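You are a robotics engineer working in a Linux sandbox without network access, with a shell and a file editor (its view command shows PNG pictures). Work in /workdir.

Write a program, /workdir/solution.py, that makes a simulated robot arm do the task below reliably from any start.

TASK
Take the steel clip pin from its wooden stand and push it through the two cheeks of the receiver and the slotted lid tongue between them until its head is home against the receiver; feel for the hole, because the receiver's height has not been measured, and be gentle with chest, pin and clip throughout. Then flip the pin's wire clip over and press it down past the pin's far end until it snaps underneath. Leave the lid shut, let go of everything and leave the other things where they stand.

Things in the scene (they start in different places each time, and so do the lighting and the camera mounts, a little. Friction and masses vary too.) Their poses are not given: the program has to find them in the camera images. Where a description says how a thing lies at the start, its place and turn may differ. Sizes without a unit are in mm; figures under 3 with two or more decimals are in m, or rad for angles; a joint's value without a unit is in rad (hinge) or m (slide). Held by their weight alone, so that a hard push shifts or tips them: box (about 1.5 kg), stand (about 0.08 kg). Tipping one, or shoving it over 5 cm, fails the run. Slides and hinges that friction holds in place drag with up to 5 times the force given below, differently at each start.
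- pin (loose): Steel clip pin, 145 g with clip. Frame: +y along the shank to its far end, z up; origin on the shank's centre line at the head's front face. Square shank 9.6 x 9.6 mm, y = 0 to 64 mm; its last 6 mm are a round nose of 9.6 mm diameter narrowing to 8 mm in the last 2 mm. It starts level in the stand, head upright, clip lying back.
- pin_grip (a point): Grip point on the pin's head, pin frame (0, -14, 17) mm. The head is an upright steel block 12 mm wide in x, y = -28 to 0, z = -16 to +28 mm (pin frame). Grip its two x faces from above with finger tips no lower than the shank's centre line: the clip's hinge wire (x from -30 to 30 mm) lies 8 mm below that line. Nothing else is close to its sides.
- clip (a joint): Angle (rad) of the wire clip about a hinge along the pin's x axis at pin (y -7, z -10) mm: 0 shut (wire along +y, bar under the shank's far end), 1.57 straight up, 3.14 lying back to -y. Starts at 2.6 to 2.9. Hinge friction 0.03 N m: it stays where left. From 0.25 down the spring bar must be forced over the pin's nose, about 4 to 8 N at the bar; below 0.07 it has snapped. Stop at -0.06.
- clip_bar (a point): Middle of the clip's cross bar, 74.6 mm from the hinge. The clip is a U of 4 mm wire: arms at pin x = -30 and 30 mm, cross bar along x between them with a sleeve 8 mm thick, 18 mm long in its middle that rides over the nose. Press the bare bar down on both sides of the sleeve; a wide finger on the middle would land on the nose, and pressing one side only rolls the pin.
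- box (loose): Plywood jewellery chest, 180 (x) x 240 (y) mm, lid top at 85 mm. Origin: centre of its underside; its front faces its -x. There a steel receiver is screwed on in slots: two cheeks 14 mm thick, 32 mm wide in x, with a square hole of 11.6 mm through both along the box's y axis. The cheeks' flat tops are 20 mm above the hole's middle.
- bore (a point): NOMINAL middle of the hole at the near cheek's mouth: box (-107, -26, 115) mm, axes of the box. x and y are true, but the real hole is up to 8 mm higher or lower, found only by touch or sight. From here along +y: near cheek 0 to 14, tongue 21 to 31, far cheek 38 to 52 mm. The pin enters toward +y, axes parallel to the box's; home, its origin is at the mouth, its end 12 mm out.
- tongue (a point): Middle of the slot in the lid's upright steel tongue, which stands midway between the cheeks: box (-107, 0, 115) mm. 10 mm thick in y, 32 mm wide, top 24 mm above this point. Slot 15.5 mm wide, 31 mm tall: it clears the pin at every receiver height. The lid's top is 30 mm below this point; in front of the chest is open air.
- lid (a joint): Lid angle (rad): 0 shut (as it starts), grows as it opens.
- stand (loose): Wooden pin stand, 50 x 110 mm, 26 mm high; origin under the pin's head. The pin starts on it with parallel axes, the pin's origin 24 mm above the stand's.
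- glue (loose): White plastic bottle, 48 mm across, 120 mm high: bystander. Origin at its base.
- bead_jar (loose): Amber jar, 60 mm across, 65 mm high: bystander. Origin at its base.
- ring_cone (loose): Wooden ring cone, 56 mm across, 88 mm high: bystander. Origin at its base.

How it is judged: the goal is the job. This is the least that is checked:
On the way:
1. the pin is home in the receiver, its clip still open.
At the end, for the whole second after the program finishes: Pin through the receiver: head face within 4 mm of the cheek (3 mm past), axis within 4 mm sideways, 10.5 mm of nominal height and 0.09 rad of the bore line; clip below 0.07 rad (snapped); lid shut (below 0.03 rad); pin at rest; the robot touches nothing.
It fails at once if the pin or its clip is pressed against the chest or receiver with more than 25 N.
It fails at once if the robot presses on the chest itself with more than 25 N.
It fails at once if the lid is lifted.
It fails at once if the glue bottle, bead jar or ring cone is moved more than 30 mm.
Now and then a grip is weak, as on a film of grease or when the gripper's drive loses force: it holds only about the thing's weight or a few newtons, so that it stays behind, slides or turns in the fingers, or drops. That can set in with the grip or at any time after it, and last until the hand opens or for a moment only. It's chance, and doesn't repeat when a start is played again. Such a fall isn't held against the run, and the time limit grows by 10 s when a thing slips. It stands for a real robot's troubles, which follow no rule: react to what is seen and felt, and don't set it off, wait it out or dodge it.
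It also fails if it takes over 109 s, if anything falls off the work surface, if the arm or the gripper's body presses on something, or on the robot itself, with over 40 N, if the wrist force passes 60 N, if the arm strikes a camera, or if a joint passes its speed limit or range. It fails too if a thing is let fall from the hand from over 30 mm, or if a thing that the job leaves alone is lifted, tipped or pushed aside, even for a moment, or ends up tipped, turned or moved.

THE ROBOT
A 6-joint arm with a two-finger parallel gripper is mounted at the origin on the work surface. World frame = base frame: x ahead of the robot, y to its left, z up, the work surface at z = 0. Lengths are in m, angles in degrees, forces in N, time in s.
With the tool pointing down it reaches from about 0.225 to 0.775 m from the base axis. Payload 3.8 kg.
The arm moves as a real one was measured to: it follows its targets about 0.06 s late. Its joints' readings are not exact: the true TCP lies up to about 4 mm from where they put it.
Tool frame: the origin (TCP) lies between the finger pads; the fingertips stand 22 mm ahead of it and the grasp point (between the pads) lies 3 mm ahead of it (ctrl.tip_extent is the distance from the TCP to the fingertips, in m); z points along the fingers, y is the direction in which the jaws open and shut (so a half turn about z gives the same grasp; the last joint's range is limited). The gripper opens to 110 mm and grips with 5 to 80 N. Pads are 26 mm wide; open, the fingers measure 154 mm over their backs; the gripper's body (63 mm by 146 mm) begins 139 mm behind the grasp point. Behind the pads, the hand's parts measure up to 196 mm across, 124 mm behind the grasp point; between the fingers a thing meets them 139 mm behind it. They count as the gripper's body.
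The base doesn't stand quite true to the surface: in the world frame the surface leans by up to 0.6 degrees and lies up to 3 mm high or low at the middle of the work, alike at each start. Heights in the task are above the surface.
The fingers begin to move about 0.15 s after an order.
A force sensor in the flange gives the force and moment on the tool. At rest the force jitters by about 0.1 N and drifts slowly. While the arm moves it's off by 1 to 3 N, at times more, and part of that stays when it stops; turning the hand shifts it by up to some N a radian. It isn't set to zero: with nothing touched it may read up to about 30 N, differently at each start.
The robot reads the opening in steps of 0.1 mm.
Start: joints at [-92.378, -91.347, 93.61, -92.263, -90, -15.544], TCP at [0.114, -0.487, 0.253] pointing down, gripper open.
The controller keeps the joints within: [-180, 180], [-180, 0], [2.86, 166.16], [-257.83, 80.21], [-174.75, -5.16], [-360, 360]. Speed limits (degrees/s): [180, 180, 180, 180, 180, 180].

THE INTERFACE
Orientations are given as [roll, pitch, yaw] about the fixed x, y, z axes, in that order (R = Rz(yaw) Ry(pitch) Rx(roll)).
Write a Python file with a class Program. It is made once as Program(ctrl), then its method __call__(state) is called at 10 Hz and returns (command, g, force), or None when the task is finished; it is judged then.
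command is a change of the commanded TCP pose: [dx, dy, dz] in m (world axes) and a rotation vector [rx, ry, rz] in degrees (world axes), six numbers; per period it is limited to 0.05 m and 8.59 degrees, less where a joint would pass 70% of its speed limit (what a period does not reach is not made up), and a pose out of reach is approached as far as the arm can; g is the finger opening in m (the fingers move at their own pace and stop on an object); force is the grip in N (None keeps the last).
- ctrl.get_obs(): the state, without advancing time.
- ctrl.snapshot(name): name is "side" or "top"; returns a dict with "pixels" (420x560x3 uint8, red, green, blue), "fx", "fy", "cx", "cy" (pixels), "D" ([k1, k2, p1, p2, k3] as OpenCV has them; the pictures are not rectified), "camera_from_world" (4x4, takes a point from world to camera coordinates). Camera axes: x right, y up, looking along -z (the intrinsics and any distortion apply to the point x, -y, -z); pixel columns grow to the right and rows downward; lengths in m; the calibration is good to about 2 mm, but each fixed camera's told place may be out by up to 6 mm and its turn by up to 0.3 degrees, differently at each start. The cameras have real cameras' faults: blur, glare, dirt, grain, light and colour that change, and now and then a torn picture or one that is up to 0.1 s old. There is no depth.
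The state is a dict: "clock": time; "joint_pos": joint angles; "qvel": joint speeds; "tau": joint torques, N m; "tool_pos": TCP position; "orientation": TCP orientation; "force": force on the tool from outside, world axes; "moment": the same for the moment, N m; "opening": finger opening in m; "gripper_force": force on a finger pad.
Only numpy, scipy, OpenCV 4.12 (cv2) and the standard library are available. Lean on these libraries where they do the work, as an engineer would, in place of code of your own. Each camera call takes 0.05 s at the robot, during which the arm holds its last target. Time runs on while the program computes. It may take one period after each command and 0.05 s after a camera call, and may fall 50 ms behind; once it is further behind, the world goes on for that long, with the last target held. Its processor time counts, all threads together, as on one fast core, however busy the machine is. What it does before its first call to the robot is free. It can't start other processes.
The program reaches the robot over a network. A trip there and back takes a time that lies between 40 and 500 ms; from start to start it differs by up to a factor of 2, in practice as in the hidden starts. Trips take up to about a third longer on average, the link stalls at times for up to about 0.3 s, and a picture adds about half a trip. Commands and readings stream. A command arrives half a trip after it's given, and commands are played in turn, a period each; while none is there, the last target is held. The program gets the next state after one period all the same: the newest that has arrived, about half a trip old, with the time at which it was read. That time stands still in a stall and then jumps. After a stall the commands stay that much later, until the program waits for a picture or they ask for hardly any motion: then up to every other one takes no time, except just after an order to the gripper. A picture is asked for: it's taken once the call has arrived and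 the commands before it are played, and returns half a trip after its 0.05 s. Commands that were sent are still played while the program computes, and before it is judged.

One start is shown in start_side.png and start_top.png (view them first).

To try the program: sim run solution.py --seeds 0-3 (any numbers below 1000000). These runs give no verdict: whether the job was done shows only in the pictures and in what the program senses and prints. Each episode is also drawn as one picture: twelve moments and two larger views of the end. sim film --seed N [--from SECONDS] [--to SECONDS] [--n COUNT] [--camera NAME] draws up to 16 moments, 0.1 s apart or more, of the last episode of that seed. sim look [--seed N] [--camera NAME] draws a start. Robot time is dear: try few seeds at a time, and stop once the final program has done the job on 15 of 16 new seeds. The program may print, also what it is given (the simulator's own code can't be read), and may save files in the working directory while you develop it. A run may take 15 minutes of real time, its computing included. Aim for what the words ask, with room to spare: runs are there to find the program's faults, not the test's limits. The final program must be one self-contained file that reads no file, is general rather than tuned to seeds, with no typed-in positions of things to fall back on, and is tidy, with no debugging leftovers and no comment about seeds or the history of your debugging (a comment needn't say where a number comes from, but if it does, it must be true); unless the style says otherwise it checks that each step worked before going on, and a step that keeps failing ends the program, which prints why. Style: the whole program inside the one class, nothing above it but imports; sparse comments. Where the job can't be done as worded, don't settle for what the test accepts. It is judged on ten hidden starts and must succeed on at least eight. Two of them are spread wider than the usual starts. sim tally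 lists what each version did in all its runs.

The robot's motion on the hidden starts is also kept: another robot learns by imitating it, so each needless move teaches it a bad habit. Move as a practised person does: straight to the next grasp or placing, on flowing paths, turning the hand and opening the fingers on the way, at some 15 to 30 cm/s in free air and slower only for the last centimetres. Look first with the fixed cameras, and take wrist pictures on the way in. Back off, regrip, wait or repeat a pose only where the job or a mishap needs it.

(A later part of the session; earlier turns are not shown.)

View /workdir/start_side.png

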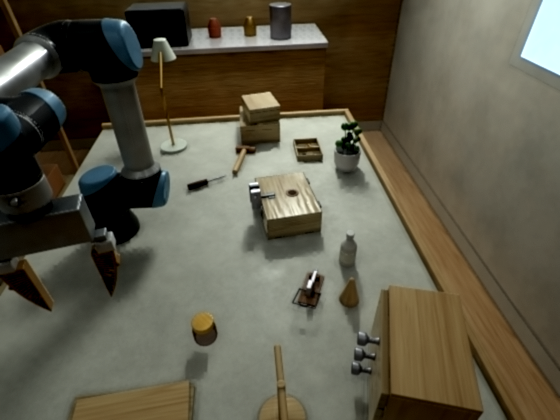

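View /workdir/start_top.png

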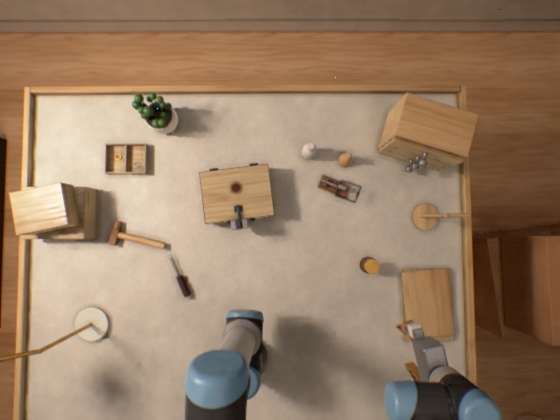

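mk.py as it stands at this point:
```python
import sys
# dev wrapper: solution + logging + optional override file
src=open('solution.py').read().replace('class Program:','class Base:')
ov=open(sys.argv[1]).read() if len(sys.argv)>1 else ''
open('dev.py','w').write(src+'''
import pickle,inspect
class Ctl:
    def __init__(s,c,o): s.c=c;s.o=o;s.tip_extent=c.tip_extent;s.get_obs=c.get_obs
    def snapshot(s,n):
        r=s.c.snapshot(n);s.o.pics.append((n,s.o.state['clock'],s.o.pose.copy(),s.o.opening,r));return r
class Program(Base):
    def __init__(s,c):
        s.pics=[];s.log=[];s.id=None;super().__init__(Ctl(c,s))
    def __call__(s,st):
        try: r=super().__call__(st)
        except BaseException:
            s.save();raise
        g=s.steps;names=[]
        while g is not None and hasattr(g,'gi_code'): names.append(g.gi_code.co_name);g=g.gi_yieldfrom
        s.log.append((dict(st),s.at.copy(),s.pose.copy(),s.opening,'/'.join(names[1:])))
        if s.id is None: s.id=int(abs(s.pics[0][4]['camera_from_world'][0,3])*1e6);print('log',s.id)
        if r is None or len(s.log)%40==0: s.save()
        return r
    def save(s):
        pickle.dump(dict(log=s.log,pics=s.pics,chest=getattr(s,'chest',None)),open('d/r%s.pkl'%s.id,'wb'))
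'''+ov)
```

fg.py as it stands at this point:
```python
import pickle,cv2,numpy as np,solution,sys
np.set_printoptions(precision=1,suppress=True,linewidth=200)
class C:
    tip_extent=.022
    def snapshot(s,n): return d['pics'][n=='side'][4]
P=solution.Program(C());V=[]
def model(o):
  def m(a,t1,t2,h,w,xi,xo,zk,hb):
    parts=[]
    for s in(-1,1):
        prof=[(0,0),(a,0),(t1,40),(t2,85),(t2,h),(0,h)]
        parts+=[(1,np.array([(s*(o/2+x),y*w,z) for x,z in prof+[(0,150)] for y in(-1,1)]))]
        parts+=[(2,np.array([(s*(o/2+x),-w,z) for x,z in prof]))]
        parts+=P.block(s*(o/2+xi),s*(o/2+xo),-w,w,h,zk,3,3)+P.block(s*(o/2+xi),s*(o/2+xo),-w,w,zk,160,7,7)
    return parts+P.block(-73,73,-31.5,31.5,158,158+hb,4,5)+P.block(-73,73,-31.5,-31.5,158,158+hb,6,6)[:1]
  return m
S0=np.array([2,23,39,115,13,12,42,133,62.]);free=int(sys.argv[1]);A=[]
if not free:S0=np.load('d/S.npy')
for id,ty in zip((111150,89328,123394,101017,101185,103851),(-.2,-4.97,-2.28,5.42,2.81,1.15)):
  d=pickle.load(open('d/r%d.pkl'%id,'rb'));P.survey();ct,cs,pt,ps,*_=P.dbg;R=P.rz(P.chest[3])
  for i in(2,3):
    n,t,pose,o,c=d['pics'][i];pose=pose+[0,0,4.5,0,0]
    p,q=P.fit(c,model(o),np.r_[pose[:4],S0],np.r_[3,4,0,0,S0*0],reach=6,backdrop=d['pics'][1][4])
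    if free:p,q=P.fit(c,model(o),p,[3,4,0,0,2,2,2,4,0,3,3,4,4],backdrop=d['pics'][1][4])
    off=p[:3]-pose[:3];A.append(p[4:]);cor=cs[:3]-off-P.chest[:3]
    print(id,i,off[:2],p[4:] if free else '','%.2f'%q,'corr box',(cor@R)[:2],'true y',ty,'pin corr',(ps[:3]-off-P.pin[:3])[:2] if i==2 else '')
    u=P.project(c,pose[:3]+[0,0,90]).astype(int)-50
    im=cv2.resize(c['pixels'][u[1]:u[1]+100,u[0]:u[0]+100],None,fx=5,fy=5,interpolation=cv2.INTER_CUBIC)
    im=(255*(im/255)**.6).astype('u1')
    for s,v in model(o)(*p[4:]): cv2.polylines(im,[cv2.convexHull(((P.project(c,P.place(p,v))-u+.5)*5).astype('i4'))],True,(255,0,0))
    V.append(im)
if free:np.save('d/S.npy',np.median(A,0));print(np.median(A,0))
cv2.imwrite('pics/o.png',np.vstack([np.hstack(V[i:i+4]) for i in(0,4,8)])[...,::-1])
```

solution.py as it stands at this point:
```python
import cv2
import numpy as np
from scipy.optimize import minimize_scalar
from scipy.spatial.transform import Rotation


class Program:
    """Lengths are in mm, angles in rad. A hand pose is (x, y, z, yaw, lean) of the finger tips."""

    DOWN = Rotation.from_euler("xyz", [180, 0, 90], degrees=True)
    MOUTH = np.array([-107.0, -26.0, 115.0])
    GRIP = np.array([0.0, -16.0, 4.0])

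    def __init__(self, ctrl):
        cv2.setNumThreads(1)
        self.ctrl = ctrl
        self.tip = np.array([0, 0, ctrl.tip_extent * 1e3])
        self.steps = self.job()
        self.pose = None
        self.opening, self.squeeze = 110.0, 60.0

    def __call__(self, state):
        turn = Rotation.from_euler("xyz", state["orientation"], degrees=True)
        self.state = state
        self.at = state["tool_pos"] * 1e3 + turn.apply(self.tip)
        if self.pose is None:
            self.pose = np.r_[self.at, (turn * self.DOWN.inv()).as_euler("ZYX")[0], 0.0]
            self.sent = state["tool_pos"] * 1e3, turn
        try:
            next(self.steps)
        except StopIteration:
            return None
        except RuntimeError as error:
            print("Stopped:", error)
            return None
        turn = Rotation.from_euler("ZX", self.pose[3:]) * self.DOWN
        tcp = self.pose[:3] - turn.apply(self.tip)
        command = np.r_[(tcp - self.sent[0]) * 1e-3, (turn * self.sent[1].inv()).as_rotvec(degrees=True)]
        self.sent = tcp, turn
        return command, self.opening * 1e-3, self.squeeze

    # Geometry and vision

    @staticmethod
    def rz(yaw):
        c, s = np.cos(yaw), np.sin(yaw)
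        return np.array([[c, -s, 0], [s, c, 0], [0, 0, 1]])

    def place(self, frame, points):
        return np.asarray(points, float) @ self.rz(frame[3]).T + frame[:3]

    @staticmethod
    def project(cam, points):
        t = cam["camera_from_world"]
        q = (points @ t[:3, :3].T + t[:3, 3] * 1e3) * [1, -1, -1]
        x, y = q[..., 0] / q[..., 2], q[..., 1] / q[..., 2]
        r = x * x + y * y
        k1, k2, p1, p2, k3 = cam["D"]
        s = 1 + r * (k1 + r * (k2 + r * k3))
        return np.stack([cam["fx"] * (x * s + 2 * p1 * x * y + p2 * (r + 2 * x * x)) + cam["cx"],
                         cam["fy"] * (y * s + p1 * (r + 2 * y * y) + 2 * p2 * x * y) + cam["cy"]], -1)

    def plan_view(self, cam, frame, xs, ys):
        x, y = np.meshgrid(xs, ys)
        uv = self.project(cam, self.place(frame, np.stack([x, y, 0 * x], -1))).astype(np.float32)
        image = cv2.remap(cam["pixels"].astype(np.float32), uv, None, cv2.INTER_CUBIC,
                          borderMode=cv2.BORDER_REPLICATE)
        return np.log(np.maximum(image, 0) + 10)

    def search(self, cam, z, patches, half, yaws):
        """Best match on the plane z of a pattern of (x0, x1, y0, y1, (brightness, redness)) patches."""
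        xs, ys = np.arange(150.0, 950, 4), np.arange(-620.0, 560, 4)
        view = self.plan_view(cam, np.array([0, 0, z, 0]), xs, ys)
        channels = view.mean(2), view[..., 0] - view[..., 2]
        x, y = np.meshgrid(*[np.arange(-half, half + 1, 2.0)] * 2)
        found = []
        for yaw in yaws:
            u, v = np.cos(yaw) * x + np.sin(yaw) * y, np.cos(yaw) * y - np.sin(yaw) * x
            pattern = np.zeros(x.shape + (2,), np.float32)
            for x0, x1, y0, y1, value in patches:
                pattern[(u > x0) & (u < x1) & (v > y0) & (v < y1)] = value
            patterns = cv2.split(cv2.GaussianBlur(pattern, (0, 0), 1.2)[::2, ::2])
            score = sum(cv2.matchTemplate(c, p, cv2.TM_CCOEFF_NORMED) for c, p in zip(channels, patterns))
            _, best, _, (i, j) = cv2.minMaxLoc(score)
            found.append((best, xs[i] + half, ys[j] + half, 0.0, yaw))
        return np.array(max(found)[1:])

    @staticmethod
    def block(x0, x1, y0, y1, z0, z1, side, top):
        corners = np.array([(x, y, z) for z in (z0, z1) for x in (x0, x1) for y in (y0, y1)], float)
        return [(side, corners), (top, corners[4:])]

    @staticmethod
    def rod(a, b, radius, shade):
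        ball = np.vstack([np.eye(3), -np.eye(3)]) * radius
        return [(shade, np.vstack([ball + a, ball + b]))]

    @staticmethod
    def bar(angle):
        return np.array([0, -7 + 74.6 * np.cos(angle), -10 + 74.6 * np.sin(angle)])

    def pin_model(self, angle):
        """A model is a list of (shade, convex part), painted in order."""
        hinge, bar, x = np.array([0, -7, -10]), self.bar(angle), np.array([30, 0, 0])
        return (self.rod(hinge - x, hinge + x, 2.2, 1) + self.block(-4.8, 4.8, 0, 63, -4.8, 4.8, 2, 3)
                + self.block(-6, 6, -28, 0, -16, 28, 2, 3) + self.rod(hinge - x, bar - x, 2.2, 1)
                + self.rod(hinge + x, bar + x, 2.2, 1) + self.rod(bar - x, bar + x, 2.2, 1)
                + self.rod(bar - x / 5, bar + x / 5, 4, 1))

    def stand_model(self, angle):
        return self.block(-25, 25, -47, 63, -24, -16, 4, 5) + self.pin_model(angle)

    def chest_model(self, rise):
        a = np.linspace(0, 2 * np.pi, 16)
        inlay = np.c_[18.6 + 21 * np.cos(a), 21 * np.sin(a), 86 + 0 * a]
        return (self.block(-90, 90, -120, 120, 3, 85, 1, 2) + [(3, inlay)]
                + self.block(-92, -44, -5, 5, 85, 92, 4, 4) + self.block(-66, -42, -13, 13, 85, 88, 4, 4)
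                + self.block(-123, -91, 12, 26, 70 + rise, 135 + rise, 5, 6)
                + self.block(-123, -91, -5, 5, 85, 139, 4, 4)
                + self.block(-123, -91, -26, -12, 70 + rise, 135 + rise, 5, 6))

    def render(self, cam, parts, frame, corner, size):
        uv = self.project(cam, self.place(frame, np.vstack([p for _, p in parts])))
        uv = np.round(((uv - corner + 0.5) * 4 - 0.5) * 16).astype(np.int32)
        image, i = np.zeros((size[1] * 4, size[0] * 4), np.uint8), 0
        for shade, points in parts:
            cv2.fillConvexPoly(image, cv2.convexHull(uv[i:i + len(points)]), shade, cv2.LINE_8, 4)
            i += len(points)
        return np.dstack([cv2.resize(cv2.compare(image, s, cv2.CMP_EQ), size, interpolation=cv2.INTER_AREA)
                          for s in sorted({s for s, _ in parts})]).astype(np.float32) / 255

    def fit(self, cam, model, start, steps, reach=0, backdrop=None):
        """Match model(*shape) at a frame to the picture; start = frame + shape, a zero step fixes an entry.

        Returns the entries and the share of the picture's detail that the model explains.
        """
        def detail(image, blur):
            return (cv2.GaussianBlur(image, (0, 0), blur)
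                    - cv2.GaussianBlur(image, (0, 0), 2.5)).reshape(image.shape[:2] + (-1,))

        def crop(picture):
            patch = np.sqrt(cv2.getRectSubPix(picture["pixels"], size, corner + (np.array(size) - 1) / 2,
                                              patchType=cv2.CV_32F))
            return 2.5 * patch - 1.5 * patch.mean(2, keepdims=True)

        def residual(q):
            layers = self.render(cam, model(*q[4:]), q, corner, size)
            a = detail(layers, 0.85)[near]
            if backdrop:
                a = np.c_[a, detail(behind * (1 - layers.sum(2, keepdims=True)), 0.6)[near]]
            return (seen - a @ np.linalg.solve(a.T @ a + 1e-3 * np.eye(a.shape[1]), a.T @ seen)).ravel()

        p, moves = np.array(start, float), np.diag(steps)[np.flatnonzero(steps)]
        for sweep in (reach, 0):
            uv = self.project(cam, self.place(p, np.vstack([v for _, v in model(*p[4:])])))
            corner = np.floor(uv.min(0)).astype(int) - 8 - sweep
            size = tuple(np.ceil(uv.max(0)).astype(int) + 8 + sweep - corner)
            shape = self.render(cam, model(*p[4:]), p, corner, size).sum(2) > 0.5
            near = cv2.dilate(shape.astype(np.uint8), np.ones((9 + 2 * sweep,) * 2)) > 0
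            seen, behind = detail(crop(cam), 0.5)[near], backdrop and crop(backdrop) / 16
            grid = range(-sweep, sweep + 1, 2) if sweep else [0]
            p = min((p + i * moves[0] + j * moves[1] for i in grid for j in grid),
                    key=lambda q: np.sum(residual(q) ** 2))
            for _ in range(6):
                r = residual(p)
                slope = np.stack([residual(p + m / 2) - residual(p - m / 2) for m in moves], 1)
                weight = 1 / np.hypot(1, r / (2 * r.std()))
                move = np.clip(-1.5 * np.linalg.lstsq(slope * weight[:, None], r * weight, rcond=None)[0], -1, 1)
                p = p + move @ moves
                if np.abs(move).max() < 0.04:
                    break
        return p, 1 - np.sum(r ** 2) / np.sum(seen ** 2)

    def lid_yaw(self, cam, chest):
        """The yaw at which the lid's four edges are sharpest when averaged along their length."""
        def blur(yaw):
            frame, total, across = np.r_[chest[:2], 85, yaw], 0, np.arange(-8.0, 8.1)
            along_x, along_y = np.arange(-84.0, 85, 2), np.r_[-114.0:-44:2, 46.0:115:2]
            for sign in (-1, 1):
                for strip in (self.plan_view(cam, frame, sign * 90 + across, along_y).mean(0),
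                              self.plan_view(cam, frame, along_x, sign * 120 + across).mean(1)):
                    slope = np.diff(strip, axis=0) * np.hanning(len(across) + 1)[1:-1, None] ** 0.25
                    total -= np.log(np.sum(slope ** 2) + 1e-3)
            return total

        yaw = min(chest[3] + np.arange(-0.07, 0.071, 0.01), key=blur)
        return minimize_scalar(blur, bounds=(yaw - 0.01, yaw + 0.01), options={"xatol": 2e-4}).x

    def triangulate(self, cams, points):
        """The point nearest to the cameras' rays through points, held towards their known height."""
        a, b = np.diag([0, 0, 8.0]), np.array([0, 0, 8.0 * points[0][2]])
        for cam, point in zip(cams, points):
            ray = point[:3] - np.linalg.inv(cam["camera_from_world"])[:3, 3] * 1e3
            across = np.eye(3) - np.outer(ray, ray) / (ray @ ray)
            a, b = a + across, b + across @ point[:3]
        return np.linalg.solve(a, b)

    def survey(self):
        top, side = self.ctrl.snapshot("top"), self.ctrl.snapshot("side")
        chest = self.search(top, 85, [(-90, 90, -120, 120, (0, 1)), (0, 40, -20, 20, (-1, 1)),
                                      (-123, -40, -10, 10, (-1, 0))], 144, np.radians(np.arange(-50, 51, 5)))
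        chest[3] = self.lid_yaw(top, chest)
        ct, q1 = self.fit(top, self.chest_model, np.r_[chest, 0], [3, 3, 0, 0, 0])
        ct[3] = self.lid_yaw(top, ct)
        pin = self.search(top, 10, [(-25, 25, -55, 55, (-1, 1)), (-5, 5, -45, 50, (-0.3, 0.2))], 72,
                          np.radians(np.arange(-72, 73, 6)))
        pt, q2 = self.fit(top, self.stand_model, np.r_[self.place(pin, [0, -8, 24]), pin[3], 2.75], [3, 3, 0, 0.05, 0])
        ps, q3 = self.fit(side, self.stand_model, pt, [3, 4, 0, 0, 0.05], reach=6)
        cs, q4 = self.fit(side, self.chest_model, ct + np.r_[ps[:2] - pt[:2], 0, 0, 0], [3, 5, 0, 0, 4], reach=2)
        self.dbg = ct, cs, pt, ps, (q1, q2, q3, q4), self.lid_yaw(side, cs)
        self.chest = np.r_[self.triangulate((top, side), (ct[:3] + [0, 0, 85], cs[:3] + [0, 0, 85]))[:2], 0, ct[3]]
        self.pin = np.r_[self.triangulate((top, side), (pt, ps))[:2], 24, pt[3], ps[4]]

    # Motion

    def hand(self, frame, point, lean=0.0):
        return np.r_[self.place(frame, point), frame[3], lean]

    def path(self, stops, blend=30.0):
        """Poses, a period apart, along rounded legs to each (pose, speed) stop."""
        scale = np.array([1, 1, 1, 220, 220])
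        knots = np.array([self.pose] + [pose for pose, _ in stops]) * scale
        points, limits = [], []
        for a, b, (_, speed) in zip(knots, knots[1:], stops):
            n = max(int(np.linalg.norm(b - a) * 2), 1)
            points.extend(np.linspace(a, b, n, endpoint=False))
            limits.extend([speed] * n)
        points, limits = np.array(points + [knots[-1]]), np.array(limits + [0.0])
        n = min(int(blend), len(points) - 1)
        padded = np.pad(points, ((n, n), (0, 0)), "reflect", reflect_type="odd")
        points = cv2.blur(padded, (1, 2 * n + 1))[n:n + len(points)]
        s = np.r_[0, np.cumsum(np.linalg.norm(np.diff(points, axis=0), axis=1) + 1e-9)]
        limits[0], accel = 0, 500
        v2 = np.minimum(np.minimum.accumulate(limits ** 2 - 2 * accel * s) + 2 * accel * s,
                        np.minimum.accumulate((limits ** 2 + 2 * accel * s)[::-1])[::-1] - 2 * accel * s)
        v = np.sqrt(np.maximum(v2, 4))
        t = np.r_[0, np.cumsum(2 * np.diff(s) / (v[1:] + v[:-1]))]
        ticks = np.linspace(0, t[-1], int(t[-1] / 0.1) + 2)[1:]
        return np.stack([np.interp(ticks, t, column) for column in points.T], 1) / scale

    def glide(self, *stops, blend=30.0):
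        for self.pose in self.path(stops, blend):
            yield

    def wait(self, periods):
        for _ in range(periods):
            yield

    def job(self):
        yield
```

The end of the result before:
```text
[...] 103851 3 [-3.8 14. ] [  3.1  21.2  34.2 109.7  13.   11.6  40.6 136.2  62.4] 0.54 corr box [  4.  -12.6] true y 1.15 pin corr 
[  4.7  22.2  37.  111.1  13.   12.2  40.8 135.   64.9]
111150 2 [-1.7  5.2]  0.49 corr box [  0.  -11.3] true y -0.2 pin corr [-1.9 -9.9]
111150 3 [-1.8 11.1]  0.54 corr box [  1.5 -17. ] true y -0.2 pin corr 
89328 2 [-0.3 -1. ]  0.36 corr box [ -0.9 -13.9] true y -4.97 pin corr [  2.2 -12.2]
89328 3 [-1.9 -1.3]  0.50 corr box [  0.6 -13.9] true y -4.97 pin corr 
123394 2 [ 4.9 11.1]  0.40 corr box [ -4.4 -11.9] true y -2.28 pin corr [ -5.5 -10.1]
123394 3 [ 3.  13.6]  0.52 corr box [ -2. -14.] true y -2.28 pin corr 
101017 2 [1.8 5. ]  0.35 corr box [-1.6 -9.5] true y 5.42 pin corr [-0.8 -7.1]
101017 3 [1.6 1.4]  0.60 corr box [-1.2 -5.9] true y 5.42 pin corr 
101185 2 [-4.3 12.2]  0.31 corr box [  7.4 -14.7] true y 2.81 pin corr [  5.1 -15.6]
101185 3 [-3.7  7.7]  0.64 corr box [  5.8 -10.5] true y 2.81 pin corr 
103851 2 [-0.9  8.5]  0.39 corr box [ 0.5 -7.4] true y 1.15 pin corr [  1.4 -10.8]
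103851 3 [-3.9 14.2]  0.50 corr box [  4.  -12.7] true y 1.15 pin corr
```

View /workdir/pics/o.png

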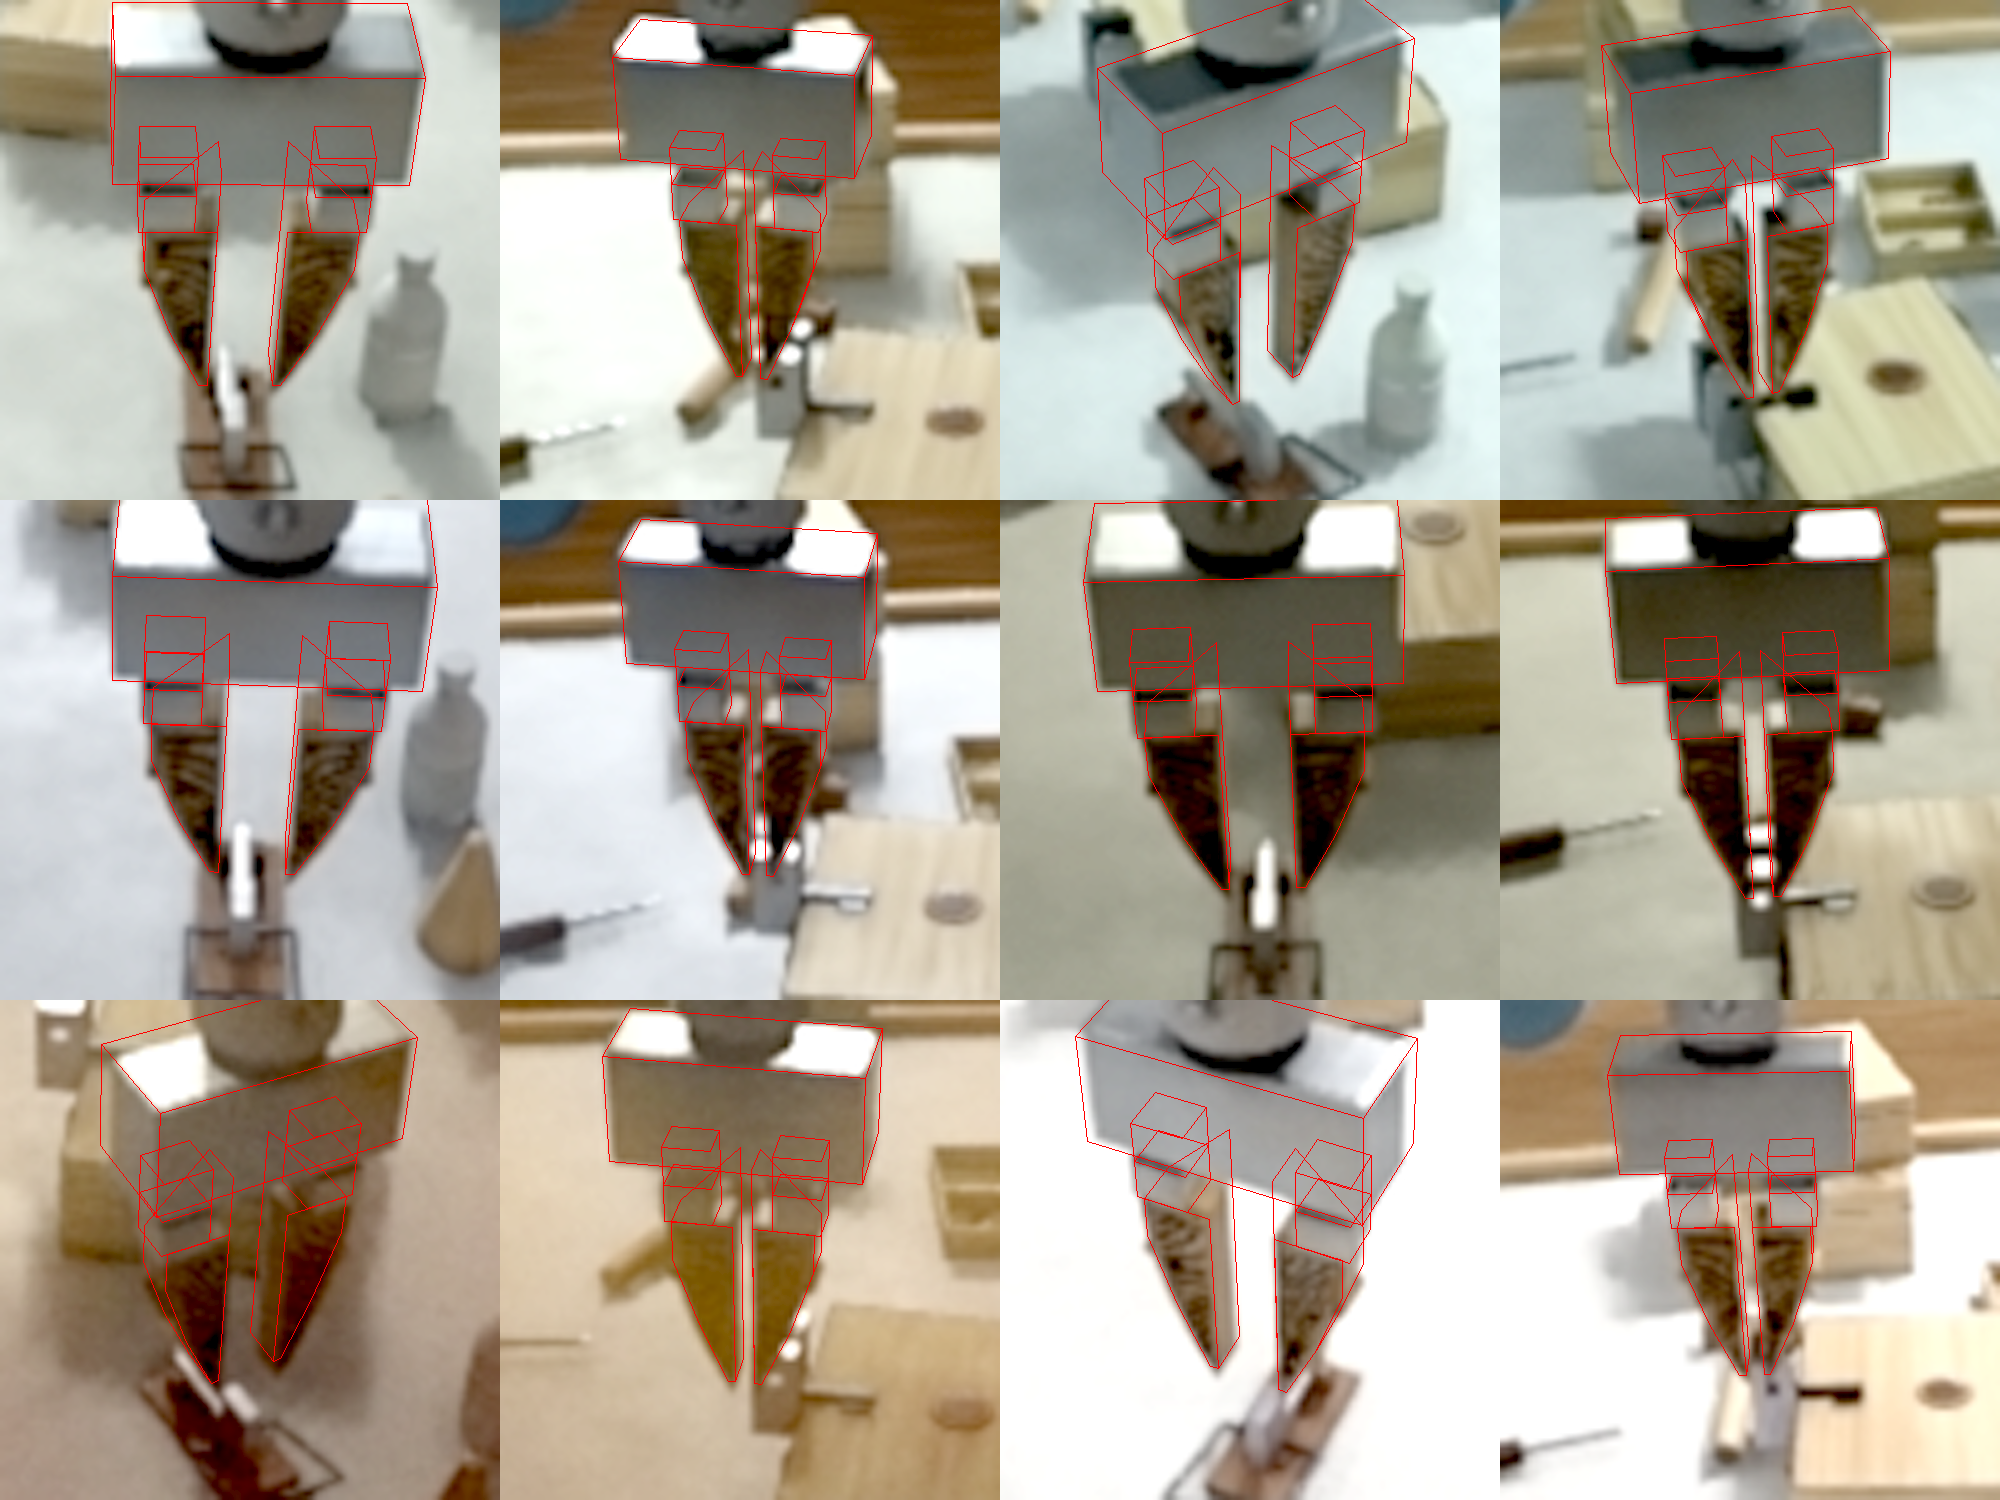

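```bash
cd /workdir; python3 - <<'E'
s=open('fg.py').read()
s=s.replace("np.r_[3,4,0,0,S0*0],reach=6","np.r_[3,0,3,0,S0*0],reach=4").replace("[3,4,0,0,2,2","[3,0,3,0,2,2")
s=s.replace("cor=cs[:3]-off-P.chest[:3]","""O=np.linalg.inv(c['camera_from_world'])[:3,3]*1e3
    def sh(pt_):
        r=pt_-O;return pt_-off+r*off[2]/r[2]
    cor=sh(cs[:3]+[0,0,85])-P.chest[:3]""").replace("off[:2],p","off[::2],p").replace("(ps[:3]-off-P.pin[:3])","(sh(ps[:3])-P.pin[:3])").replace("'true y',ty","'err y %.1f'%((cor@R)[1]-ty)")
open('fg.py','w').write(s)
E
export OMP_NUM_THREADS=1; python3 fg.py 1 | tail -1;python3 fg.py 0
```

```text
[  3.4  21.8  36.7 110.8  13.   12.5  40.6 135.5  65.1]
111150 2 [-2.7  4.4]  0.49 corr box [  0.6 -12.9] err y -12.7 pin corr [-1.7 -8.8]
111150 3 [-1.6  4.4]  0.53 corr box [ -0.4 -13.1] err y -12.9 pin corr 
89328 2 [-0.2 -1.2]  0.36 corr box [ -0.7 -13.2] err y -8.3 pin corr [  2.2 -12. ]
89328 3 [-1.7 -1. ]  0.49 corr box [  0.7 -13.8] err y -8.8 pin corr 
123394 2 [ 2.8 12.3]  0.40 corr box [ -3.2 -18.9] err y -16.7 pin corr [-5.2 -8.8]
123394 3 [3.1 6. ]  0.52 corr box [-4.2 -9.7] err y -7.4 pin corr 
101017 2 [1.8 4.4]  0.36 corr box [ -2.2 -10.5] err y -16.0 pin corr [-0.7 -6. ]
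101017 3 [1.6 0.3]  0.59 corr box [-1.2 -4.9] err y -10.3 pin corr 
101185 2 [-4.6  6.9]  0.36 corr box [  5.8 -12.2] err y -15.0 pin corr [ 4.3 -9.9]
101185 3 [-3.7  3.6]  0.63 corr box [ 4.6 -7.7] err y -10.6 pin corr 
103851 2 [-1.5  8.1]  0.40 corr box [  0.1 -11.9] err y -13.1 pin corr [ 1.4 -9.2]
103851 3 [-3.8  7.2]  0.49 corr box [  2.5 -10.1] err y -11.3 pin corr
```

```bash
cd /workdir; cat > rc.py <<'E'
import pickle,cv2,numpy as np,solution,sys
np.set_printoptions(precision=1,suppress=True,linewidth=200)
class C:
    tip_extent=.022
    def snapshot(s,n): return d['pics'][n=='side'][4]
P=solution.Program(C());V=[]
def model(rise,bot):
    s=P;parts=[]
    for y,top,sh in((12,135+rise,5),(-5,139,4),(-26,135+rise,5)):
        parts+=s.block(-123,-91,y,y+(10 if sh==4 else 14),bot+rise,top,sh,6 if sh==5 else 9)
    return P.chest_model(0)[:7]+parts+s.block(-123,-91,-26,-26,bot+rise,135+rise,7,7)[:1]+s.block(-112.8,-101.2,-26,-26,109.2+rise,120.8+rise,8,8)[:1]
for id,tr in zip((111150,89328,123394,101017,101185,103851),(4.7,-3.3,1.4,-6.8,1.3,-7.6)):
    d=pickle.load(open('d/r%d.pkl'%id,'rb'));P.survey();ct,cs,pt,ps,*_=P.dbg;c=d['pics'][1][4]
    p0,q=P.fit(c,model,np.r_[cs[:4],tr,72],[3,5,0,0,0,4])
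    p,q=P.fit(c,model,np.r_[cs[:4],0,75],[3,5,0,0,4,0])
    r,q=P.fit(c,lambda *a:model(*a)[7:],np.r_[p[:4],p[4],p[5]],[3,0,0,0,3,0])
    print(tr,'bot',p0[5],p[:2]-cs[:2],'rise err',p[4]-tr,'only',r[0]-p[0],r[4]-tr)
    u=P.project(c,P.place(p,[-107,-26,105])).astype(int)-20
    im=cv2.resize(c['pixels'][u[1]:u[1]+40,u[0]:u[0]+40],None,fx=12,fy=12,interpolation=cv2.INTER_CUBIC)
    im=(255*(im/255)**.6).astype('u1')
    for s,v in model(*p[4:])[-4:]: cv2.polylines(im,[cv2.convexHull(((P.project(c,P.place(p,v))-u+.5)*12).astype('i4'))],True,(255,0,0))
    V.append(im)
cv2.imwrite('pics/o.png',np.vstack([np.hstack(V[i:i+3]) for i in(0,3)])[...,::-1])
E
OMP_NUM_THREADS=1 python3 rc.py
```

View /workdir/pics/o.png

```text
4.7 bot 67.78328687335429 [-0.1  0. ] rise err 0.10432672805892729 only 0.3746655846981639 1.0617739262336476
-3.3 bot 72.92581338742187 [-0.  0.] rise err -1.5351907979026302 only 0.16245342341824198 -1.5465518386431807
1.4 bot 63.60488641002935 [-0.5 -0.2] rise err -4.7017090467323595 only -0.7707779799233094 -4.802186570105379
-6.8 bot 67.3335459243626 [-1.6  0.3] rise err 11.496104363874684 only 1.3891208491307907 10.535242043016222
1.3 bot 69.43991059837602 [ 0.1 -0.2] rise err -0.7281294724741927 only -1.0508919833489472 -1.1923463025765901
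-7.6 bot 77.94890616457064 [-0.3  0.1] rise err 1.9789504574057366 only 2.7186946316766125 3.637873106730809
```

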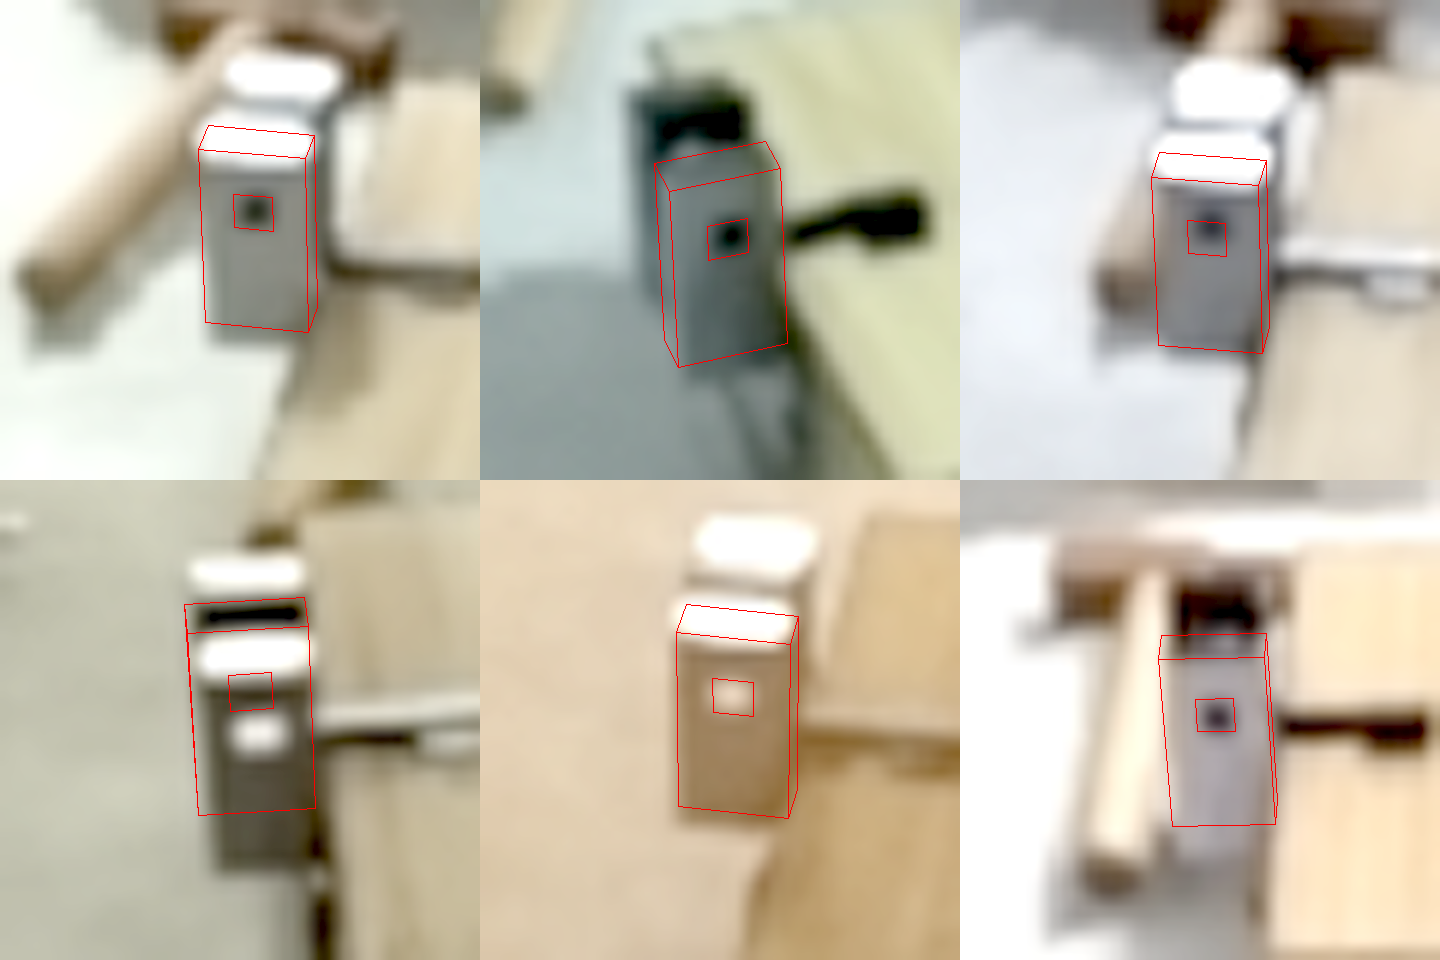

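```bash
cd /workdir; cat > rc.py <<'E'
import pickle,cv2,numpy as np,solution,sys
from scipy.ndimage import gaussian_filter as gf
np.set_printoptions(precision=1,suppress=True,linewidth=200)
class C:
    tip_extent=.022
    def snapshot(s,n): return d[n][2]
P=solution.Program(C());V=[]
for id,tr in enumerate((4.7,-3.3,1.4,-6.8,1.3,-7.6)+(np.nan,)*6):
    d=pickle.load(open('d/s%d.pkl'%id,'rb'));P.survey();ct,cs,pt,ps,*_=P.dbg;c=d['side'][2]
    g=np.arange(-24,24.1,.5);x,z=np.meshgrid(g,g)
    uv=P.project(c,P.place(cs,P.MOUTH+np.dstack([x,0*x,z]))).astype('f4')
    im=cv2.remap(c['pixels'].astype('f4'),uv,None,cv2.INTER_CUBIC);L=np.log(im.mean(2).clip(0)+10)
    H=gf(L,7,(2,0))*gf(L,7,(0,2))-gf(L,7,(1,1))**2
    H=np.where((abs(x)<=5)&(abs(z)<=11),H,-1);k=np.unravel_index(H.argmax(),H.shape)
    print(id,x[k],z[k],z[k]-tr,cs[4],H.max()*1e6)
    im=(255*(im.clip(0,255)/255)**.6).astype('u1');cv2.circle(im,k[::-1],1,(255,0,0));V.append(cv2.resize(im[::-1],None,fx=2,fy=2))
cv2.imwrite('pics/o.png',np.vstack([np.hstack(V[i:i+6]) for i in(0,6)])[...,::-1])
E
OMP_NUM_THREADS=1 python3 rc.py
```

View /workdir/pics/o.png

```text
0 1.0 5.5 0.7999999999999998 4.693544624596949 60.40851
1 1.5 -4.0 -0.7000000000000002 -5.493731973368117 97.69821
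2 1.0 1.0 -0.3999999999999999 -2.5961414523434025 30.37977
3 -0.5 -8.0 -1.2000000000000002 -8.6106306999526 56.623848
4 -0.5 1.0 -0.30000000000000004 0.4538820919956161 17.011145
5 0.5 -7.0 0.5999999999999996 -5.242118628175168 53.034096
6 -2.0 8.5 nan 9.162839012686517 25.169426
7 -0.5 -4.0 nan -4.482818301766603 6.9197526
8 0.0 5.0 nan 2.383536736135158 27.93272
9 0.5 3.5 nan 3.5796605030642157 64.22558
10 -1.0 1.0 nan -0.42851030702835985 5.9747815
11 2.0 -5.5 nan -4.901381323225898 3.9429297
```

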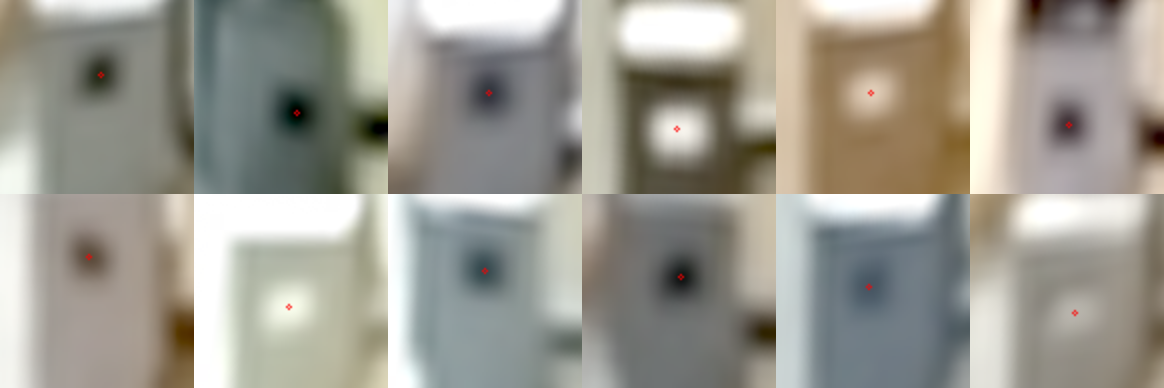

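```bash
cd /workdir; python3 - <<'E'
s=open('solution.py').read()
s=s.replace("from scipy.optimize","from scipy.ndimage import gaussian_filter\nfrom scipy.optimize")
s=s.replace("GRIP = np.array([0.0, -16.0, 4.0])","""GRIP = np.array([0.0, -17.0, 4.0])  # finger tips in the pin's frame
    SURFACE = -4.5  # the height the arm reads with its finger tips at the work surface
    GAP = 35.0  # finger opening that clears the cheeks and fits inside the clip""")
s=s.replace("self.opening, self.squeeze = 110.0, 60.0","self.opening, self.squeeze = 110.0, 70.0\n        self.shift = None")
s=s.replace("found.append((best, xs[i] + half, ys[j] + half, 0.0, yaw))","found.append((best, xs[i] + half, ys[j] + half, self.SURFACE, yaw))")
s=s.replace("np.array([0, 0, z, 0])","np.array([0, 0, z + self.SURFACE, 0])").replace("np.r_[chest[:2], 85, yaw]","np.r_[chest[:3] + [0, 0, 85], yaw]")
a=s.index("    def render(")
s=s[:a]+'''    def hand_model(self):
        parts, outline = [], [(0, 6), (3.5, 6), (22, 46), (37, 91), (37, 117), (0, 117)]
        for sign in (-1, 1):
            pad = sign * self.state["opening"] * 500
            inner, outer = pad + sign * 12.5, pad + sign * 40.5
            parts += [(1, np.array([(pad + sign * x, y, z) for x, z in outline + [(0, 156)] for y in (-13, 13)])),
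                      (2, np.array([(pad + sign * x, -13, z) for x, z in outline]))]
            parts += self.block(inner, outer, -13, 13, 117, 141, 3, 3)
            parts += self.block(inner, outer, -13, 13, 141, 166, 4, 4)
        return (parts + self.block(-73, 73, -31.5, 31.5, 164, 229, 5, 6)
                + self.block(-73, 73, -31.5, -31.5, 164, 229, 7, 7)[:1])

'''+s[a:]
a=s.index("    def triangulate(");b=s.index("    # Motion")
s=s[:a]+'''    def hole_spot(self, cam, chest):
        """The hole's offset from its nominal place: the roundest spot on the near cheek's face."""
        x, z = np.meshgrid(*[np.arange(-24, 24.1, 0.25)] * 2)
        uv = self.project(cam, self.place(chest, self.MOUTH + np.dstack([x, 0 * x, z]))).astype(np.float32)
        face = np.log(cv2.remap(cam["pixels"].mean(2), uv, None, cv2.INTER_CUBIC).clip(0) + 10)
        zz, xx, xz = (gaussian_filter(face, 14, order) for order in ((2, 0), (0, 2), (1, 1)))
        i = np.argmax(np.where((np.abs(x) <= 4) & (np.abs(z) <= 10.5), zz * xx - xz ** 2, -1))
        return np.array([x.flat[i], 0, z.flat[i]])

    def locate(self, sighting):
        """The frame nearest to both cameras' rays; the side ray counts most once the hand has calibrated it."""
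        a, b = np.diag([0, 0, 100.0]), np.array([0, 0, 100 * sighting[0][2]])
        shift, trust = (0, 1) if self.shift is None else (self.shift, 6)
        for cam, seen, offset, weight in zip((self.top, self.side), sighting, (0, shift), (1, trust)):
            ray = seen[:3] - np.linalg.inv(cam["camera_from_world"])[:3, 3] * 1e3
            across = weight * (np.eye(3) - np.outer(ray, ray) / (ray @ ray))
            a, b = a + across, b + across @ (seen[:3] - offset)
        return np.r_[np.linalg.solve(a, b)[:2], sighting[0][2:4]]

    def calibrate(self):
        """Measure how far the side camera sees the resting hand from where the arm reads it."""
        cam = self.ctrl.snapshot("side")
        start = self.pose[:4] - np.r_[0, 0, self.SURFACE, 0] + [0, 0, 0, 0]
        seen, match = self.fit(cam, self.hand_model, self.pose[:4], [3, 0, 3, 0], reach=4, backdrop=self.side)
        print('cal', seen[:3] - self.pose[:3], match)
        if match > 0.2:
            self.shift = seen[:3] - self.pose[:3]
        return cam

    def survey(self):
        top, side = self.top, self.side = self.ctrl.snapshot("top"), self.ctrl.snapshot("side")
        ct = self.search(top, 85, [(-90, 90, -120, 120, (0, 1)), (0, 40, -20, 20, (-1, 1)),
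                                   (-123, -40, -10, 10, (-1, 0))], 144, np.radians(np.arange(-50, 51, 5)))
        ct[3] = self.lid_yaw(top, ct)
        ct, q1 = self.fit(top, self.chest_model, np.r_[ct, 0], [3, 3, 0, 0, 0])
        pt = self.search(top, 10, [(-25, 25, -55, 55, (-1, 1)), (-5, 5, -45, 50, (-0.3, 0.2))], 72,
                         np.radians(np.arange(-72, 73, 6)))
        pt, q2 = self.fit(top, self.stand_model, np.r_[self.place(pt, [0, -8, 24]), pt[3], 2.75], [3, 3, 0, 0.05, 0])
        ps, q3 = self.fit(side, self.stand_model, pt, [3, 4, 0, 0, 0.05], reach=6)
        cs, q4 = self.fit(side, self.chest_model, ct + np.r_[ps[:2] - pt[:2], 0, 0, 0], [3, 5, 0, 0, 4], reach=2)
        ct[3] = cs[3] = 0.65 * self.lid_yaw(top, ct) + 0.35 * self.lid_yaw(side, cs)
        spot = self.hole_spot(side, cs)
        print('survey', np.round([q1, q2, q3, q4], 2), ct.round(2), pt.round(2), ps[4], spot)
        self.pin_seen, self.clip = (pt, ps), ps[4]
        self.mouth_seen = (np.r_[self.place(ct, self.MOUTH + spot * [0, 0, 1]), ct[3]],
                           np.r_[self.place(cs, self.MOUTH + spot * [0.7, 0, 1]), cs[3]])
        self.chest = ct

'''+s[b:]
s=s.replace("        start = self.pose[:4] - np.r_[0, 0, self.SURFACE, 0] + [0, 0, 0, 0]\n","")
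a=s.index("    def job(")
s=s[:a]+'''    def settle(self):
        for _ in range(20):
            yield
            if np.linalg.norm(self.at - self.pose[:3]) < 0.4:
                return

    def tare(self):
        samples = []
        for _ in range(2):
            samples.append(np.r_[self.state["force"], self.state["moment"]])
            yield
        self.zero = np.mean(samples + [np.r_[self.state["force"], self.state["moment"]]], 0)

    def load(self, ahead=60.0):
        """Force on the hand in its own level axes. The level parts come from the moment, which is less noisy."""
        force, moment = (np.r_[self.state["force"], self.state["moment"]] - self.zero).reshape(2, 3) @ self.rz(self.pose[3])
        return np.array([-moment[1] / 0.325, (moment[0] - ahead * 1e-3 * force[2]) / 0.325, force[2]])

    def local(self, frame, point):
        return (point[:3] - frame[:3]) @ self.rz(frame[3])

    def feel(self, axis, distance, limit):
        """Creep along an axis of the hand until it meets something; returns the tips' place at first touch."""
        axis = np.array(axis, float)
        way, start = self.rz(self.pose[3]) @ axis, self.pose[:3].copy()
        yield from self.tare()
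        while (self.at - start) @ way < distance:
            push = -self.load() @ axis
            if push > limit:
                return self.at - way * push / 6
            lead = (self.pose[:3] - self.at) @ way
            self.pose = self.pose + np.r_[way * np.clip(1.8 - lead, 0, 0.5), 0, 0]
            yield
        return None

    # The job

    def pick(self):
        pin = self.locate(self.pin_seen)
        self.opening = self.GAP
        yield from self.glide((self.hand(pin, self.GRIP + [0, 0, 140]), 280),
                              (self.hand(pin, self.GRIP + [0, 0, 50]), 180), blend=120)
        yield from self.wait(1)
        self.calibrate()
        pin = self.locate(self.pin_seen)
        yield from self.glide((self.hand(pin, self.GRIP + [0, 0, 28]), 120), (self.hand(pin, self.GRIP), 70))
        yield
        self.opening = 0
        for _ in range(15):
            yield
            if self.state["gripper_force"] > 20:
                break
        self.taken = pin

    def carry(self):
        mouth = self.locate(self.mouth_seen)
        above = self.hand(mouth, self.GRIP + [0, -53, 30])
        lift = np.r_[self.pose[:2], max(above[2] + 10, 150), self.pose[3:]]
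        yield from self.glide((self.pose + [0, 0, 15, 0, 0], 80), (lift, 200),
                              (self.hand(mouth, self.GRIP + [0, -90, 42]), 260),
                              (self.hand(mouth, self.GRIP + [0, -60, 38]), 150), (above, 60), blend=60)
        yield from self.wait(1)
        self.calibrate()
        yield from self.wait(2)

    def feel_top(self):
        mouth = self.locate(self.mouth_seen)
        touch = yield from self.feel([0, 0, -1], 12, 1.5)
        rise = self.local(mouth, touch)[2] - self.GRIP[2] - 24.8
        print('rise', rise)
        mouth[2] += rise
        return mouth

    def insert(self, mouth):
        """Push the pin along the bore, giving way sideways. Returns how far short of home it stopped."""
        yield from self.settle()
        yield from self.tare()
        turn = self.rz(mouth[3])
        while True:
            depth = self.local(mouth, self.at)[1] - self.GRIP[1]
            aim = self.local(mouth, self.pose)[1] - self.GRIP[1]
            load = self.load(ahead=np.clip(-depth, 0, 60) + 17)
            if -load[1] > 3 or depth > 7:
                return -depth - load[1] / 5
            lead = 2.5 if depth < -58 else np.clip(-depth - 3, 2, 9)
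            give = 0.03 * (load - np.clip(load, [-0.5, 0, -1.2], [0.5, 0, 1.2])).clip(-5, 5)
            give[1] = np.clip(depth + lead - aim, 0, lead / 3.5)
            self.pose = self.pose + np.r_[turn @ give, 0, 0]
            yield

    def flip(self, pin):
        """Get behind the bar and sweep it up and over with the fingers' front edges."""
        def behind(angle, clear=0.0):
            lean = np.interp(angle, [1.2, 2.4], [0, 0.38])
            depth = np.interp(angle, [1.6, 2.95], [8, 12]) + np.interp(angle, [0.9, 1.6], [1, 0])
            normal, up = np.array([0, np.cos(lean), np.sin(lean)]), np.array([0, -np.sin(lean), np.cos(lean)])
            return self.hand(pin, self.bar(angle) - (15 + clear) * normal - depth * up, lean)

        self.opening = self.GAP
        for _ in range(15):
            yield
            if self.state["opening"] > 0.015:
                break
        yield from self.glide((self.hand(pin, [0, -22, 48]), 150), (self.hand(pin, [0, -112, 48], 0.3), 200),
                              (self.hand(pin, [0, -120, 25], 0.38), 150), (behind(2.95, 8), 100),
                              *[(behind(a), 50 if a > 2.5 else 90) for a in np.linspace(2.95, 0.9, 20)], blend=14)

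    def press(self, pin):
        """Step onto the bar, a finger each side of the sleeve, and press it past the nose."""
        def above(angle, clear=0.0):
            return self.hand(pin, self.bar(angle) + [0, np.interp(angle, [0.45, 0.9], [6, -4]), 2 + clear])

        yield from self.glide((self.hand(pin, self.bar(0.9) + [0, -19, 11]), 80), (above(0.9, 11), 80),
                              *[(above(a), 60) for a in np.linspace(0.85, 0.36, 8)], blend=8)
        yield from self.settle()
        yield from self.tare()
        for self.pose in self.path([(above(a), 12) for a in np.linspace(0.3, -0.02, 5)], 4):
            yield
            if self.load()[2] > 14:
                break
        yield from self.settle()

    def job(self):
        self.survey()
        yield from self.pick()
        yield from self.carry()
        mouth = yield from self.feel_top()
        yield from self.extra(mouth)
        yield from self.glide((self.hand(mouth, self.GRIP + [0, -55, 29]), 60),
                              (self.hand(mouth, self.GRIP + [0, -73, 29]), 80),
                              (self.hand(mouth, self.GRIP + [0, -73, 0]), 80),
                              (self.hand(mouth, self.GRIP + [0, -69, 0]), 40), blend=6)
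        short = yield from self.insert(mouth)
        print('short', short, self.local(mouth, self.pose) - self.GRIP)
        if abs(short) > 7:
            raise RuntimeError('not home')
        home = self.local(mouth, self.pose) - self.GRIP
        pin = np.r_[self.place(mouth, [home[0], -short / 2, home[2]]), mouth[3]]
        self.pose = self.hand(mouth, self.GRIP + [home[0], -short + 0.3, home[2]])
        yield from self.flip(pin)
        yield from self.press(pin)
        yield from self.glide((self.pose + [0, 0, 90, 0, 0], 180))

    def extra(self, mouth):
        yield from ()
'''
open('solution.py','w').write(s)
E
python3 mk.py; sim run dev.py --seeds 0-1
```

```text
seed 0: ran (15.37 s, 0.68 s of it while the program computed)
  peaks (forces smoothed over 0.04 s; joint_speed as a share of its limit): {'wrist_N': 5.76, 'joint_speed': 0.23}
  printed:
    survey [0.29 0.8  0.66 0.41] [ 6.0971e+02  1.6800e+02 -4.5000e+00 -2.4000e-01  0.0000e+00] [ 6.1887e+02 -2.4646e+02  1.9500e+01 -7.0000e-02  2.7500e+00] 2.605280692986607 [0.25 0.   6.25]
    log 111150
    cal [-2.65263682  0.          2.88678865] 0.49891571778128585
    cal [-1.97351862  0.          3.01993255] 0.4801324324186228
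    rise -1.919092264780904
    short 62.47555024139317 [ 1.17767671e-14 -5.97142857e+01  4.26325641e-14]
    Stopped: not home
seed 1: stopped at 11.02 s: the program stopped with an error, or used up its computing time (11.02 s, 0.65 s of it while the program computed)
  peaks (forces smoothed over 0.04 s; joint_speed as a share of its limit): {'wrist_N': 2.99, 'joint_speed': 0.22}
  printed:
    Traceback (most recent call last):
      File "/workdir/dev.py", line 442, in __call__
        try: r=super().__call__(st)
               ~~~~~~~~~~~~~~~~^^^^
      File "/workdir/dev.py", line 34, in __call__
        next(self.steps)
        ~~~~^^^^^^^^^^^^
      File "/workdir/dev.py", line 413, in job
        mouth = yield from self.feel_top()
                ^^^^^^^^^^^^^^^^^^^^^^^^^^
      File "/workdir/dev.py", line 355, in feel_top
        rise = self.local(mouth, touch)[2] - self.GRIP[2] - 24.8
               ~~~~~~~~~~^^^^^^^^^^^^^^
      File "/workdir/dev.py", line 306, in local
        return (point[:3] - frame[:3]) @ self.rz(frame[3])
                ~~~~~^^^^
    TypeError: 'NoneType' object is not subscriptable
    survey [0.52 0.83 0.59 0.61] [ 6.1591e+02  1.0602e+02 -4.5000e+00  2.2000e-01  0.0000e+00] [ 5.6547e+02 -2.0022e+02  1.9500e+01  4.4000e-01  2.7500e+00] 2.78449419748316 [ 1.    0.   -3.75]
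    log 89328
    cal [-0.22422908  0.         -3.0206882 ] 0.368537236230694
    cal [-0.45431058  0.         -3.61525709] 0.3699148744333055
seed 0 drawn, picture: /workdir/pics/film_23_0.png
seed 1 drawn, picture: /workdir/pics/film_23_1.png
2 run
```

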